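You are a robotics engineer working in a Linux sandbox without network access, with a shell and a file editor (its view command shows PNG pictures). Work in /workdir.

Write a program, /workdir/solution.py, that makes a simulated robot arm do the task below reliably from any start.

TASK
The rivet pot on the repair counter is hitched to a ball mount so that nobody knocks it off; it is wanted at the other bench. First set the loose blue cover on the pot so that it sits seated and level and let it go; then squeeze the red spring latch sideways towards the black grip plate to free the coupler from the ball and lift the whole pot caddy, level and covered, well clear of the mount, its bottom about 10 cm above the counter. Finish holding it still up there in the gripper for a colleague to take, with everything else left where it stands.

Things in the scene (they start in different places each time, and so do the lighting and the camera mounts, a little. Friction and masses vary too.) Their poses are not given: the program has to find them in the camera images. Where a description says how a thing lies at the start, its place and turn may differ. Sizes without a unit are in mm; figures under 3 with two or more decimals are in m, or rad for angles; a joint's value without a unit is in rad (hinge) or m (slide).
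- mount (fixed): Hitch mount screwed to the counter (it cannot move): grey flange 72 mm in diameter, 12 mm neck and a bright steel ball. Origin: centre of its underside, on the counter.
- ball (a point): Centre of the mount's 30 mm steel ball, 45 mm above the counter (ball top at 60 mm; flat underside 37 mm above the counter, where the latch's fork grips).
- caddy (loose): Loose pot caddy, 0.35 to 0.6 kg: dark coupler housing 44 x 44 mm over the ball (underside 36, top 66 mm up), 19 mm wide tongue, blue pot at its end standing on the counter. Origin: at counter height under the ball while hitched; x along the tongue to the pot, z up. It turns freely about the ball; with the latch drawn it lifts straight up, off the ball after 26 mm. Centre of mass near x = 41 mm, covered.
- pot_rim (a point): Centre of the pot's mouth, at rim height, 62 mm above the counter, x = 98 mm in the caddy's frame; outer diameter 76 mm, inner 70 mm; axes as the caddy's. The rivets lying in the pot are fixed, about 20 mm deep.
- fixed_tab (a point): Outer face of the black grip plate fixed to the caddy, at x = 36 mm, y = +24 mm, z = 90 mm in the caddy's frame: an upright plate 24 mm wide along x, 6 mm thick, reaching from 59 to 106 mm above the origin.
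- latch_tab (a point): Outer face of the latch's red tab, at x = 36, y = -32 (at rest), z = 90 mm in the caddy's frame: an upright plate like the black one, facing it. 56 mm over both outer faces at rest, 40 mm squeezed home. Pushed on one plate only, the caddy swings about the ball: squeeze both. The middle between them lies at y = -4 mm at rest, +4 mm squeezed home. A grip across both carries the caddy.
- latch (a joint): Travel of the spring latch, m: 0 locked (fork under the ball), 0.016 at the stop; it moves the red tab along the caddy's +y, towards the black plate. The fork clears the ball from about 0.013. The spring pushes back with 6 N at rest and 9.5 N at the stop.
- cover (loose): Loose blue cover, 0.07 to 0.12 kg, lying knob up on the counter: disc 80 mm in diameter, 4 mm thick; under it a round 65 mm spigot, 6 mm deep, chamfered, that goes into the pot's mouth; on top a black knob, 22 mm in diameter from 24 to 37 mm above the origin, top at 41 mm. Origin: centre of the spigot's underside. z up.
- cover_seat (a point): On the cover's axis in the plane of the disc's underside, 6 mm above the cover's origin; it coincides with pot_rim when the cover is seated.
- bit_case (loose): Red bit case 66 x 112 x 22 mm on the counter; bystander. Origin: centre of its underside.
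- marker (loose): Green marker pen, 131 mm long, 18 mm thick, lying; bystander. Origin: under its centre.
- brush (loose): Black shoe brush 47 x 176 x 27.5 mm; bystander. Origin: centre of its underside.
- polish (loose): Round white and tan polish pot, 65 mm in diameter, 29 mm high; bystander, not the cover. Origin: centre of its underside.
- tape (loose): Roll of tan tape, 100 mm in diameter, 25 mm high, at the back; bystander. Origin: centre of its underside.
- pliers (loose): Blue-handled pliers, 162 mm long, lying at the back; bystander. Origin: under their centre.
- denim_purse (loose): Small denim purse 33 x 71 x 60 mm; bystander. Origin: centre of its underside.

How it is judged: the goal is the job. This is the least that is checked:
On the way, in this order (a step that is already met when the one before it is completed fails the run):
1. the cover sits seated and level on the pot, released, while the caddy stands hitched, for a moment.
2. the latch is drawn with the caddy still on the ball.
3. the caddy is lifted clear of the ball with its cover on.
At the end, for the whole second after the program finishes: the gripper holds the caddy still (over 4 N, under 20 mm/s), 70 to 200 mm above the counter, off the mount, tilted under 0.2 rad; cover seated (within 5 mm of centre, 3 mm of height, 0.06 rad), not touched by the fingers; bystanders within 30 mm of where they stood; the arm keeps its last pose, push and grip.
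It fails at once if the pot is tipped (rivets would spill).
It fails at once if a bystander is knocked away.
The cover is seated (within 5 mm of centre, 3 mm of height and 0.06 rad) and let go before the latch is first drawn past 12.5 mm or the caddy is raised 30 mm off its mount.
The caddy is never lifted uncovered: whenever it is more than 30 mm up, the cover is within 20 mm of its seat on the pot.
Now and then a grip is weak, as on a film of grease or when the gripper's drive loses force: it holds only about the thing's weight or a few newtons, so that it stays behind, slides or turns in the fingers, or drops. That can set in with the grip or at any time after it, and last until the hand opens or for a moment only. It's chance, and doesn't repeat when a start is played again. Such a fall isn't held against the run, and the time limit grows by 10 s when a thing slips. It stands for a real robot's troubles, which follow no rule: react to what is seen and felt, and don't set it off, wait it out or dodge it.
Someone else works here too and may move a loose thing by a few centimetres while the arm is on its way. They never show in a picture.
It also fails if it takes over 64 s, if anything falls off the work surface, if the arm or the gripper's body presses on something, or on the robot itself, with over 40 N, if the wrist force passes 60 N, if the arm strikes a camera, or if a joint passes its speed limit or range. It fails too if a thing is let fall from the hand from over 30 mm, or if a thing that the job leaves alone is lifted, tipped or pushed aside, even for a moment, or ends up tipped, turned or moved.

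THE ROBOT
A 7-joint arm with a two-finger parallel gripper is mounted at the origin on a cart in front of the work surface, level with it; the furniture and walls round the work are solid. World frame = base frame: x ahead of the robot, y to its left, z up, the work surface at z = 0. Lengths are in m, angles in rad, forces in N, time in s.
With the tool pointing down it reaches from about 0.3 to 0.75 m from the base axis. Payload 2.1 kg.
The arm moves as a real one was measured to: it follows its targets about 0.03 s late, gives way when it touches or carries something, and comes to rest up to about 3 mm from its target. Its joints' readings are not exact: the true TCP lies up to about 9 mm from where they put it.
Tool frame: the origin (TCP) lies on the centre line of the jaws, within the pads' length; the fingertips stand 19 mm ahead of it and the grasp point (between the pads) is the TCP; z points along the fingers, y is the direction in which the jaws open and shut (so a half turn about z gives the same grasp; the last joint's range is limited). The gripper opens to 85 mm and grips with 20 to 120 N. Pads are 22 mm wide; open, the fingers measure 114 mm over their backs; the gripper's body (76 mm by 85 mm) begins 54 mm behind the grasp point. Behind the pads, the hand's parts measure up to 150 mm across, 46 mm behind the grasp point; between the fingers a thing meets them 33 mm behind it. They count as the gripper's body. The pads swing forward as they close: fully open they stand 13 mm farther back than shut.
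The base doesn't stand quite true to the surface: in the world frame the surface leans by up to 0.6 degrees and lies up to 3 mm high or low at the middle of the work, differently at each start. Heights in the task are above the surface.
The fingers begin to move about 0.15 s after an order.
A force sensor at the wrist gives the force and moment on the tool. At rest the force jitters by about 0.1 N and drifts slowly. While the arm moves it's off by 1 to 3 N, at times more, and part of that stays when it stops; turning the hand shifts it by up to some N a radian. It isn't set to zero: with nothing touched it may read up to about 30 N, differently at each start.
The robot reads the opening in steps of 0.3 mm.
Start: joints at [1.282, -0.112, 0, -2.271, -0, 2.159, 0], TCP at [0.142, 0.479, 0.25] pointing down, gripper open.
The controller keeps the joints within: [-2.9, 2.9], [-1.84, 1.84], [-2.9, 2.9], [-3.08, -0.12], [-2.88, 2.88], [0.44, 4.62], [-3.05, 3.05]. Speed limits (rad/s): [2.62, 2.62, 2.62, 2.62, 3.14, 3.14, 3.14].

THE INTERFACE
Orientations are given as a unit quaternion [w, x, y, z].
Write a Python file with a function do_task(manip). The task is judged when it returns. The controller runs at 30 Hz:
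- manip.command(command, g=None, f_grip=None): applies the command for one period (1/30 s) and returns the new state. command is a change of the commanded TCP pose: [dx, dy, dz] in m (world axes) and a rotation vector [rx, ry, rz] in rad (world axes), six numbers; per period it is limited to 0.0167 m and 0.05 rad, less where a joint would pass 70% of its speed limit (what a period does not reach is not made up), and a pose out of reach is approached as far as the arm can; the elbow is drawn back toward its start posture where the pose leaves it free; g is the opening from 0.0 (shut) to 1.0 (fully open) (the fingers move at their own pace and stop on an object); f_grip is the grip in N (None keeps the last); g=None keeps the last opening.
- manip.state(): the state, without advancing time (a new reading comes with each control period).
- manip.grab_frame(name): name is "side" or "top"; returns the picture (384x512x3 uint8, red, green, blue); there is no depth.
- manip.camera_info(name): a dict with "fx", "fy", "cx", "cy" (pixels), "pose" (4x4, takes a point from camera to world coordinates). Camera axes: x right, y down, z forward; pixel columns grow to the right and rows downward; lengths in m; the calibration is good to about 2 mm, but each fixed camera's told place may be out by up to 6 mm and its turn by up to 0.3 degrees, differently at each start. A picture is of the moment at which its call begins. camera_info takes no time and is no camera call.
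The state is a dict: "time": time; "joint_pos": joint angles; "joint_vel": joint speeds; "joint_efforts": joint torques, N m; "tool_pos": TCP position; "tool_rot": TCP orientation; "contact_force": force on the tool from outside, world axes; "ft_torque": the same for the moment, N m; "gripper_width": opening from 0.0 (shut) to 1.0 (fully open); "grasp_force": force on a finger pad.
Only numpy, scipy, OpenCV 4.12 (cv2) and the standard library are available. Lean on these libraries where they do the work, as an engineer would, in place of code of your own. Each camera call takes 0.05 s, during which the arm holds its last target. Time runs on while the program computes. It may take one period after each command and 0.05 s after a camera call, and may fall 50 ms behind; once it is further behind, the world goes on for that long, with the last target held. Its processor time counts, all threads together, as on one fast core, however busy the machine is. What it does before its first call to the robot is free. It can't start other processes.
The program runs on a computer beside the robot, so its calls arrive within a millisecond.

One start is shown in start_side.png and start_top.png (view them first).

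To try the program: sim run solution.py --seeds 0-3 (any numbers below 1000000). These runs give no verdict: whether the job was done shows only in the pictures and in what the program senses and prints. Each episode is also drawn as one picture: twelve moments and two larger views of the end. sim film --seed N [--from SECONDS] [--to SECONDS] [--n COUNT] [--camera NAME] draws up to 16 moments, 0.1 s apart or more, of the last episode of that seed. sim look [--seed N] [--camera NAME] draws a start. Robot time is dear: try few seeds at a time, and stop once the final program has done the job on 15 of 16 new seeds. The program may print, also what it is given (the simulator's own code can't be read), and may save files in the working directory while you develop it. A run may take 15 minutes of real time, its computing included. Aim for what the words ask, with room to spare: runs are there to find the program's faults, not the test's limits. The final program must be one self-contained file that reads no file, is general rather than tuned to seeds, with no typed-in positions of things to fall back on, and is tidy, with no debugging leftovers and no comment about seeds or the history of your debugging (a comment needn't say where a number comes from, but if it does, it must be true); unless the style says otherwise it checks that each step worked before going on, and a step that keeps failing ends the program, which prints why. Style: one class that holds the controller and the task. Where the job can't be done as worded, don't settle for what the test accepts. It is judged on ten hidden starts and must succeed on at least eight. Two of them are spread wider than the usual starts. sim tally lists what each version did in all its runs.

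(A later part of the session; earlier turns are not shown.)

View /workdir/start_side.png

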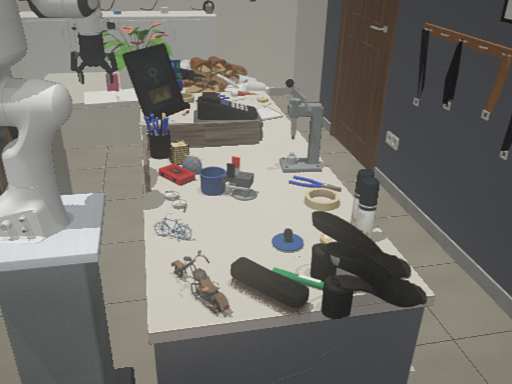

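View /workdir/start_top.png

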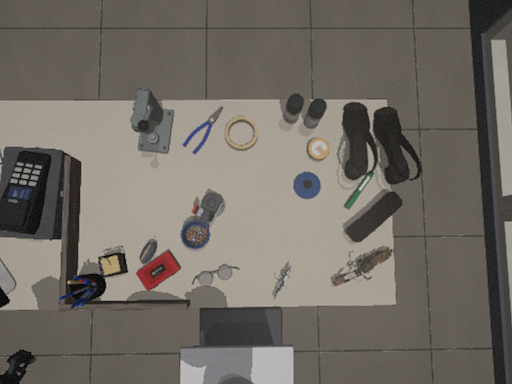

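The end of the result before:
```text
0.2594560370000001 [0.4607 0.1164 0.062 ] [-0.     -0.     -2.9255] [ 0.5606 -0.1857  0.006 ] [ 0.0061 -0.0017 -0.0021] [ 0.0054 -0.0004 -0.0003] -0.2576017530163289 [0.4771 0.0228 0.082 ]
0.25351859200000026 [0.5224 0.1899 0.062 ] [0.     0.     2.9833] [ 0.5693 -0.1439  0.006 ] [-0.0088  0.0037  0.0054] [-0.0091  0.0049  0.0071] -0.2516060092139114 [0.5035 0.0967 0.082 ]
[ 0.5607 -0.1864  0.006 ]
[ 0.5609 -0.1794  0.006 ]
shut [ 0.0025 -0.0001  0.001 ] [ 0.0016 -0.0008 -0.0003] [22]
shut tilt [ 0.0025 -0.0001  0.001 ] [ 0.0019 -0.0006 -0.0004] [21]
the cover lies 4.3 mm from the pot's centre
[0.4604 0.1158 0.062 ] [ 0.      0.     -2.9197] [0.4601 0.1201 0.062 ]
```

```bash
cd /workdir; cat > dev/run.sh <<'E'
#!/bin/bash
cd /workdir; cat solution.py dev/harness.py > dev/prog.py
[ -n "$2" ] && sed -i "/^#INJECT/r $2" dev/prog.py
sim run dev/prog.py --seeds $1
E
chmod +x dev/run.sh; dev/run.sh 0-1
```

```text
seed 0: ran (26.48 s, 0.15 s of it while the program computed)
  peaks (forces smoothed over 0.04 s; joint_speed as a share of its limit): {'wrist_N': 9.98, 'joint_speed': 0.74}
  printed:
       0.0 survey_apart [460.7 116.4  62. ] d [1.5 3.8 0. ] [76] tilt 0.00 bias [0. 0. 0.]
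       0.0 tie_side_camera [455.2 122.9  62. ] d [ 0.5 -3.   0. ] [75] tilt 0.00 bias [0. 0. 0.]
       0.0 survey_apart [ 560.6 -185.8    6. ] d [1.2 1.5 0. ] [73] tilt 0.00 bias [0. 0. 0.]
       0.0 tie_side_camera [ 560.5 -190.     6. ] d [-0.7 -1.6  0. ] [62] tilt 0.00 bias [0. 0. 0.]
       4.5 locate_hand [ 562.6 -185.    90.9] d [ 2.7 -1.2 -1. ] [20] tilt 2.74 bias [0. 0. 0.]
       4.5 refind_cover [ 560.5 -185.9    6. ] d [-0.1 -0.2  0. ] [24, 63] tilt 0.00 bias [ 1.7 -0.4  0.1]
       6.2 refind_cover [ 560.4 -186.     6. ] d [-0.  -0.1  0. ] [26, 59] tilt 0.00 bias [ 1.7 -0.4  0.1]
       8.2 refind_cover [ 564. -181.    6.] d [3.5 5.  0. ] [31, 59] tilt 0.00 bias [ 1.7 -0.4 -4.5]
       10.5 seat_cover [480.4  14.2  81.3] d [ 0.4 -1.2  0. ] [34] tilt 0.00 bias [ 3.1  4.9 -4.5]
       12.3 seat_cover [460.9 116.   81.6] d [-0.3 -0.  -0.4] [26] tilt 0.00 bias [ 3.5  3.7 -4.5]
       12.3 refind_pot [460.8 115.3  62. ] d [ 0.2 -1.2  0. ] [50] tilt 0.00 bias [ 3.2  3.7 -4.9]
       12.3 refind_pot [460.8 115.3  62. ] d [ 0.2 -1.2  0. ] [50] tilt 0.00 bias [ 3.2  3.7 -4.9]
    the cover came to rest -0.2 mm above its seat
       17.1 refind_pot [460.6 115.1  62. ] d [-0.1 -1.3  0. ] [40] tilt 0.00 bias [ 3.2  3.7 -4.9]
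       17.1 refind_pot [460.6 115.1  62. ] d [-0.1 -1.3  0. ] [40] tilt 0.00 bias [ 3.2  3.7 -4.9]
    the cover lies 2.1 mm from the pot's centre
       18.8 draw_latch [460.7 115.3  62. ] d [0.2 0.2 0. ] [70] tilt 0.00 bias [ 3.2  3.7 -4.9]
       23.0 carried_pot [459.3 113.8  72.1] d [-0.2  0.   0.4] [71] tilt 0.01 bias [ 3.2  3.7 -4.9]
       25.1 carried_pot [460.1 114.7 163.1] d [0.5 0.  0.7] [73] tilt 0.00 bias [ 3.2  3.7 -4.9]
    holding the caddy 101 mm up, tilted 0.00 rad, gripped with 80 N
seed 1: ran (26.67 s, 0.21 s of it while the program computed)
  peaks (forces smoothed over 0.04 s; joint_speed as a share of its limit): {'wrist_N': 8.49, 'joint_speed': 0.66}
  printed:
       0.0 survey_apart [522.4 189.9  62. ] d [0.  2.2 0. ] [76] tilt 0.00 bias [0. 0. 0.]
       0.0 tie_side_camera [529.3 174.   62. ] d [-0.9  2.1  0. ] [75] tilt 0.00 bias [0. 0. 0.]
       0.0 survey_apart [ 569.3 -143.9    6. ] d [ 0.7 -0.2  0. ] [73] tilt 0.00 bias [0. 0. 0.]
       0.0 tie_side_camera [ 569.  -147.8    6. ] d [-1.  -1.2  0. ] [61] tilt 0.00 bias [0. 0. 0.]
       4.4 locate_hand [ 562.1 -138.5   95.2] d [ 0.8 -0.3  0. ] [18] tilt 2.74 bias [0. 0. 0.]
       4.4 refind_cover [ 569.3 -144.     6. ] d [ 0.  -0.1  0. ] [28, 60] tilt 0.00 bias [-7.   4.3  4.5]
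       6.2 refind_cover [ 569.2 -144.     6. ] d [-0.2 -0.   0. ] [27, 58] tilt 0.00 bias [-7.   4.3  4.5]
       8.1 refind_cover [ 573.3 -136.     6. ] d [4. 8. 0.] [30, 57] tilt 0.00 bias [-7.   4.3 -2.6]
       10.6 seat_cover [502.9  94.1  80.8] d [-0.  -2.5  0. ] [40] tilt 0.00 bias [-4.9 12.4 -2.6]
       11.9 seat_cover [521.8 189.8  80.2] d [-0.1 -0.  -1.4] [22] tilt 0.00 bias [-5.   9.9 -2.6]
       11.9 refind_pot [522.3 190.   62. ] d [-0.1  0.1  0. ] [50] tilt 0.00 bias [-5.1  9.9 -3.9]
       11.9 refind_pot [522.3 190.   62. ] d [-0.1  0.1  0. ] [50] tilt 0.00 bias [-5.1  9.9 -3.9]
    the cover came to rest -1.8 mm above its seat
       16.9 refind_pot [522.2 189.9  62. ] d [-0.2  0.   0. ] [44] tilt 0.00 bias [-5.1  9.9 -3.9]
       16.9 refind_pot [522.2 189.9  62. ] d [-0.2  0.   0. ] [44] tilt 0.00 bias [-5.1  9.9 -3.9]
    the cover lies 1.0 mm from the pot's centre
       18.9 draw_latch [522.1 187.2  62. ] d [-0.1 -2.7  0. ] [73] tilt 0.00 bias [-5.1  9.9 -3.9]
       23.1 carried_pot [521.9 190.1  70.6] d [ 1.2  0.  -1.4] [73] tilt 0.02 bias [-5.1  9.9 -3.9]
       25.3 carried_pot [522.4 190.1 164.8] d [1.5 0.  0.5] [75] tilt 0.02 bias [-5.1  9.9 -3.9]
    holding the caddy 103 mm up, tilted 0.02 rad, gripped with 80 N
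seed 0 drawn, picture: /workdir/pics/film_5_0.png
seed 1 drawn, picture: /workdir/pics/film_5_1.png
2 run
```

View /workdir/pics/film_5_1.png

```bash
cd /workdir; cat > dev/show.py <<'E'
import sys,pickle,glob; sys.path.insert(0,'.')
import numpy as np,cv2, solution as S
j=S.CaddyJob.__new__(S.CaddyJob)
fs=sorted(glob.glob('dev/rec_*.pkl')); ims=[]
who_f=sys.argv[2].split(',') if len(sys.argv)>2 else None
for k in sys.argv[1].split(','):
  d=pickle.load(open(fs[int(k)],'rb'));last=None
  for t,who,views,pose,r,other in d['ev']:
    if who_f and who not in who_f: continue
    if last==(t,who) and who!='tie_side_camera': continue
    last=(t,who)
    for v in views:
        name='top' if v[0]['pose'][2,3]>1 else 'side'
        im=[f for f in d['frames'] if f[1]==name and f[0]<=t+.12][-1][2]
        u=np.round(j.project(v[0],r[0][0])).astype(int)-[20,17]
        c=cv2.resize(cv2.getRectSubPix(im,(40,46),(float(u[0]+19.5),float(u[1]+22.5))),None,fx=6,fy=6,interpolation=0)
        pts,n=j.outline(v[0],v[2],r[0],other)
        for q in j.project(v[0],j.place(r[0],pts)): cv2.circle(c,tuple(np.round((q-u+.5)*6).astype(int).tolist()),1,(255,255,0),-1)
        cv2.putText(c,'%s %.1f %s'%(k,t,who),(2,14),0,.5,(0,255,0),1); ims.append(c)
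while len(ims)%8: ims.append(ims[0]*0)
cv2.imwrite('dev/v.png',np.vstack([np.hstack(ims[i:i+8]) for i in range(0,len(ims),8)])[:,:,::-1])
E
cat > dev/tr.py <<'E'
import sys,pickle,glob,numpy as np
np.set_printoptions(suppress=True,linewidth=200)
d=pickle.load(open(sorted(glob.glob('dev/rec_*.pkl'))[int(sys.argv[1])],'rb'))
a,b=map(float,sys.argv[2:4]);n=int(sys.argv[4]);L=[l for l in d['log'] if a<=l['time']<=b];f0=L[0]['contact_force']
for l in L[::n]: print('%.2f'%l['time'],(l['tool_pos']*1000).round(1),(l['contact_force']-f0).round(1),'w %.1f'%(l['gripper_width']*85),'gf %.1f'%l['grasp_force'],'g',None if l['g'] is None else round(l['g']*85))
q=np.array([l['joint_pos'] for l in d['log']]);print(q.min(0).round(2),q.max(0).round(2))
E
python3 dev/show.py 0,1; python3 dev/tr.py 1 19.8 26.7 3
```

View /workdir/dev/v.png

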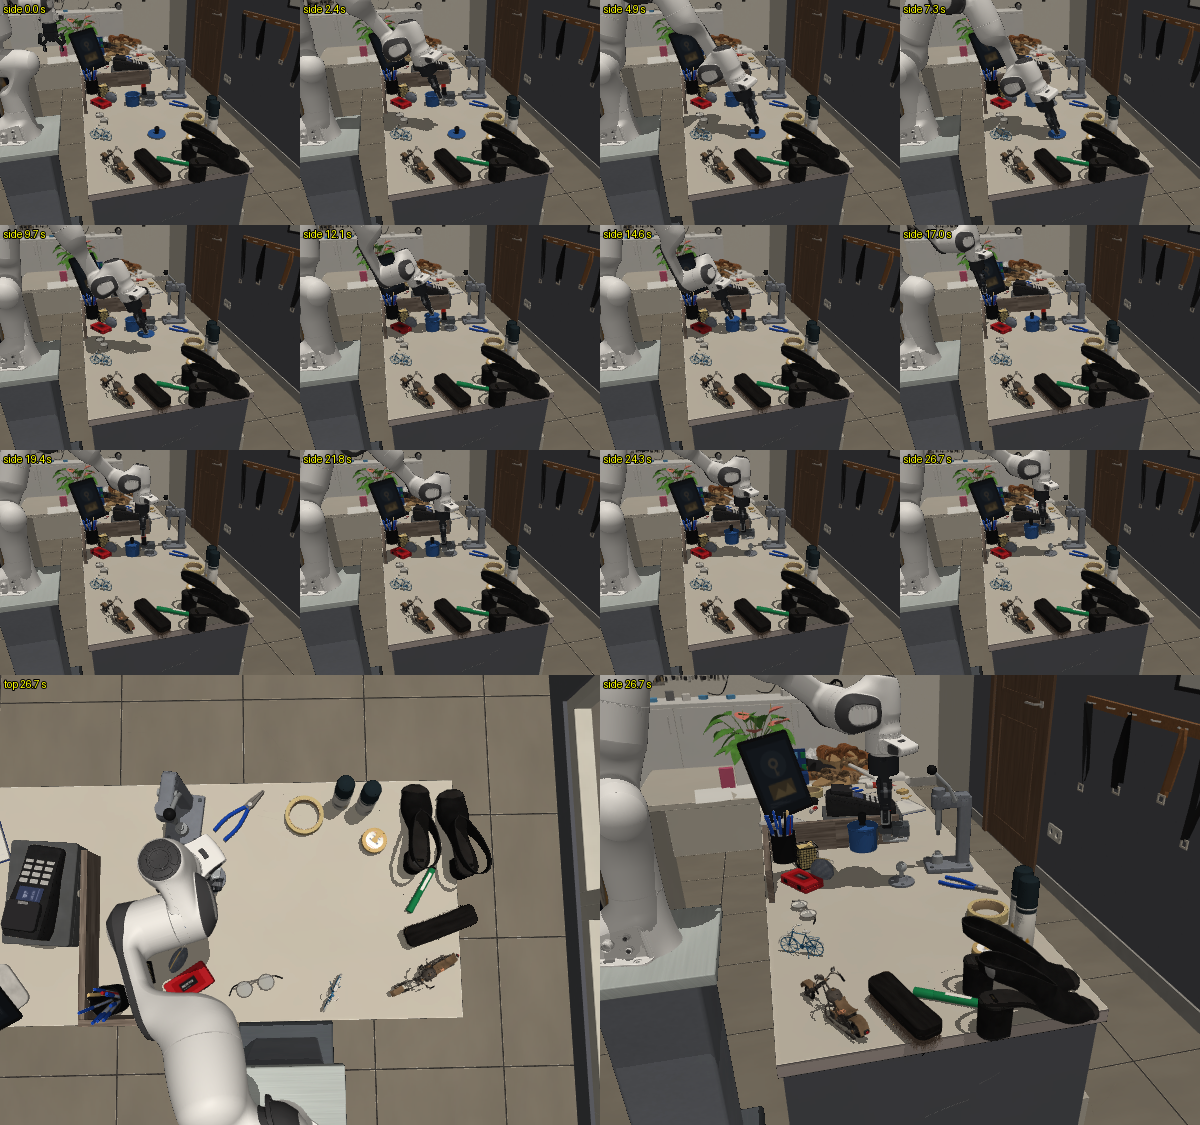

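```text
19.82 [514.4 128.6  92.2] [0. 0. 0.] w 75.9 gf 0.0 g None
19.92 [514.3 128.7  92.2] [ 0.1  0.  -0.3] w 75.9 gf 0.0 g None
20.02 [514.3 128.8  92.1] [ 0.   0.3 -0.5] w 75.9 gf 0.0 g 60
20.12 [514.2 128.9  92.1] [-0.   0.3 -0.2] w 75.9 gf 0.0 g 60
20.22 [514.2 129.1  92. ] [-0.1  0.2 -0.2] w 65.5 gf 0.0 g 60
20.32 [514.4 128.9  92.2] [ 0.3 -0.  -0.1] w 59.9 gf 0.0 g 60
20.42 [514.3 129.   92.1] [ 0.  -0.4 -0. ] w 59.9 gf 0.3 g 58
20.52 [514.5 128.8  92.2] [ 0.4 -0.9  0.6] w 58.9 gf 0.5 g 56
20.62 [514.7 128.3  92.5] [ 1.1 -0.8  0.3] w 56.5 gf 0.6 g 54
20.72 [515.  127.9  92.9] [-0.5 -2.8  5.2] w 54.5 gf 8.0 g 51
20.82 [515.3 126.8  93.3] [-1.  -2.5  5.4] w 52.5 gf 8.3 g 49
20.92 [515.5 125.9  93.7] [-1.4 -2.5  5.6] w 50.5 gf 8.8 g 47
21.02 [515.8 124.8  94. ] [-1.2 -2.   6.8] w 48.2 gf 9.2 g 45
21.12 [516.  123.7  94.3] [-0.9 -1.9  7. ] w 46.2 gf 9.6 g 43
21.22 [516.3 122.7  94.7] [-0.5 -2.4  8.3] w 43.8 gf 10.1 g 41
21.32 [516.5 121.6  94.9] [-1.6 -1.5  8.1] w 41.8 gf 10.5 g 38
21.42 [516.8 120.6  95.2] [-1.3 -1.7  9.3] w 39.8 gf 11.1 g 36
21.52 [516.9 120.4  95.7] [-1.5 -1.4 10. ] w 38.1 gf 45.5 g 34
21.62 [516.9 120.2  96.1] [-0.3 -1.   9. ] w 36.8 gf 78.7 g 32
21.72 [516.8 120.2  96.1] [ 1.  -1.2  8. ] w 36.8 gf 79.4 g 0
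21.82 [516.8 120.2  96.1] [ 0.8 -1.1  8.4] w 36.8 gf 79.5 g 0
21.92 [516.8 120.1  96.1] [ 0.6 -1.2  8.7] w 36.8 gf 79.5 g 0
22.02 [516.8 120.1  96.1] [ 0.7 -1.2  8.5] w 36.8 gf 79.5 g 0
22.12 [516.8 120.1  96.1] [ 0.6 -1.3  8.7] w 36.8 gf 79.5 g 0
22.22 [516.9 120.1  96.1] [ 0.6 -1.2  7.6] w 36.8 gf 79.2 g None
22.32 [516.9 120.1  96.2] [ 0.7 -0.7  4.5] w 36.8 gf 79.1 g None
22.42 [516.7 120.1  96.6] [ 1.1 -0.6 -1.2] w 36.5 gf 79.7 g None
22.52 [516.4 120.   97.1] [ 0.6 -0.1 -6. ] w 36.5 gf 80.3 g None
22.62 [515.9 119.9  98.7] [-0.4 -1.1 -6.5] w 36.5 gf 80.3 g None
22.72 [515.9 119.9 102.4] [ 0.5 -1.  -6. ] w 36.5 gf 80.3 g None
22.82 [515.7 119.9 105.3] [ 0.7 -0.1 -5.8] w 36.5 gf 80.3 g None
22.92 [515.5 119.8 105.8] [ 0.4 -0.6 -5.8] w 36.5 gf 80.3 g None
23.02 [515.5 119.8 105.8] [ 0.4 -0.6 -5.6] w 36.5 gf 80.3 g None
23.17 [515.5 119.8 105.7] [ 0.4 -0.6 -5.7] w 36.5 gf 80.3 g None
23.27 [515.5 119.9 106.2] [ 0.2 -0.7 -6.7] w 36.5 gf 80.3 g None
23.37 [515.3 119.9 108.8] [ 0.4  0.4 -6.1] w 36.5 gf 80.2 g None
23.47 [515.2 120.8 113.9] [-0.1 -0.4 -6.3] w 36.5 gf 80.3 g None
23.57 [515.1 121.1 119.8] [ 0.9  0.3 -6.2] w 36.5 gf 80.3 g None
23.67 [515.2 120.7 126. ] [-1.3  0.4 -6.5] w 36.5 gf 80.3 g None
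23.77 [515.4 120.6 133. ] [-0.2  1.  -5.5] w 36.5 gf 80.3 g None
23.87 [515.3 120.8 140.8] [-0.1  0.4 -6. ] w 36.5 gf 80.3 g None
23.97 [515.3 121.  149. ] [ 0.5 -0.2 -6.2] w 36.5 gf 80.3 g None
24.07 [515.3 120.9 157. ] [-0.6  0.9 -6.9] w 36.5 gf 80.3 g None
24.17 [515.3 120.8 164.7] [-0.1  0.2 -5.8] w 36.5 gf 80.3 g None
24.27 [515.3 120.9 172. ] [ 0.6  0.2 -5.6] w 36.5 gf 80.3 g None
24.37 [515.3 120.9 178.6] [-0.4  0.4 -5.5] w 36.5 gf 80.3 g None
24.47 [515.3 120.9 184.3] [-0.5 -0.1 -5.5] w 36.5 gf 80.3 g None
24.57 [515.3 120.9 188.9] [ 0.5  0.6 -5.2] w 36.5 gf 80.3 g None
24.67 [515.2 120.9 192.2] [-0.5  0.6 -5.6] w 36.5 gf 80.3 g None
24.77 [515.2 120.8 194.2] [-0.4  0.1 -5.9] w 36.5 gf 80.3 g None
24.87 [515.2 120.8 194.9] [-0.   0.2 -6. ] w 36.5 gf 80.3 g None
24.97 [515.2 120.7 195. ] [-0.2  0.4 -6.1] w 36.5 gf 80.3 g None
25.07 [515.5 120.7 195.9] [ 0.4  0.4 -6.1] w 36.5 gf 80.3 g None
[-0.38 -0.57 -0.62 -2.87 -1.2   2.16 -0.47] [ 1.28  0.45  0.09 -2.24  0.5   3.24  1.43]
```

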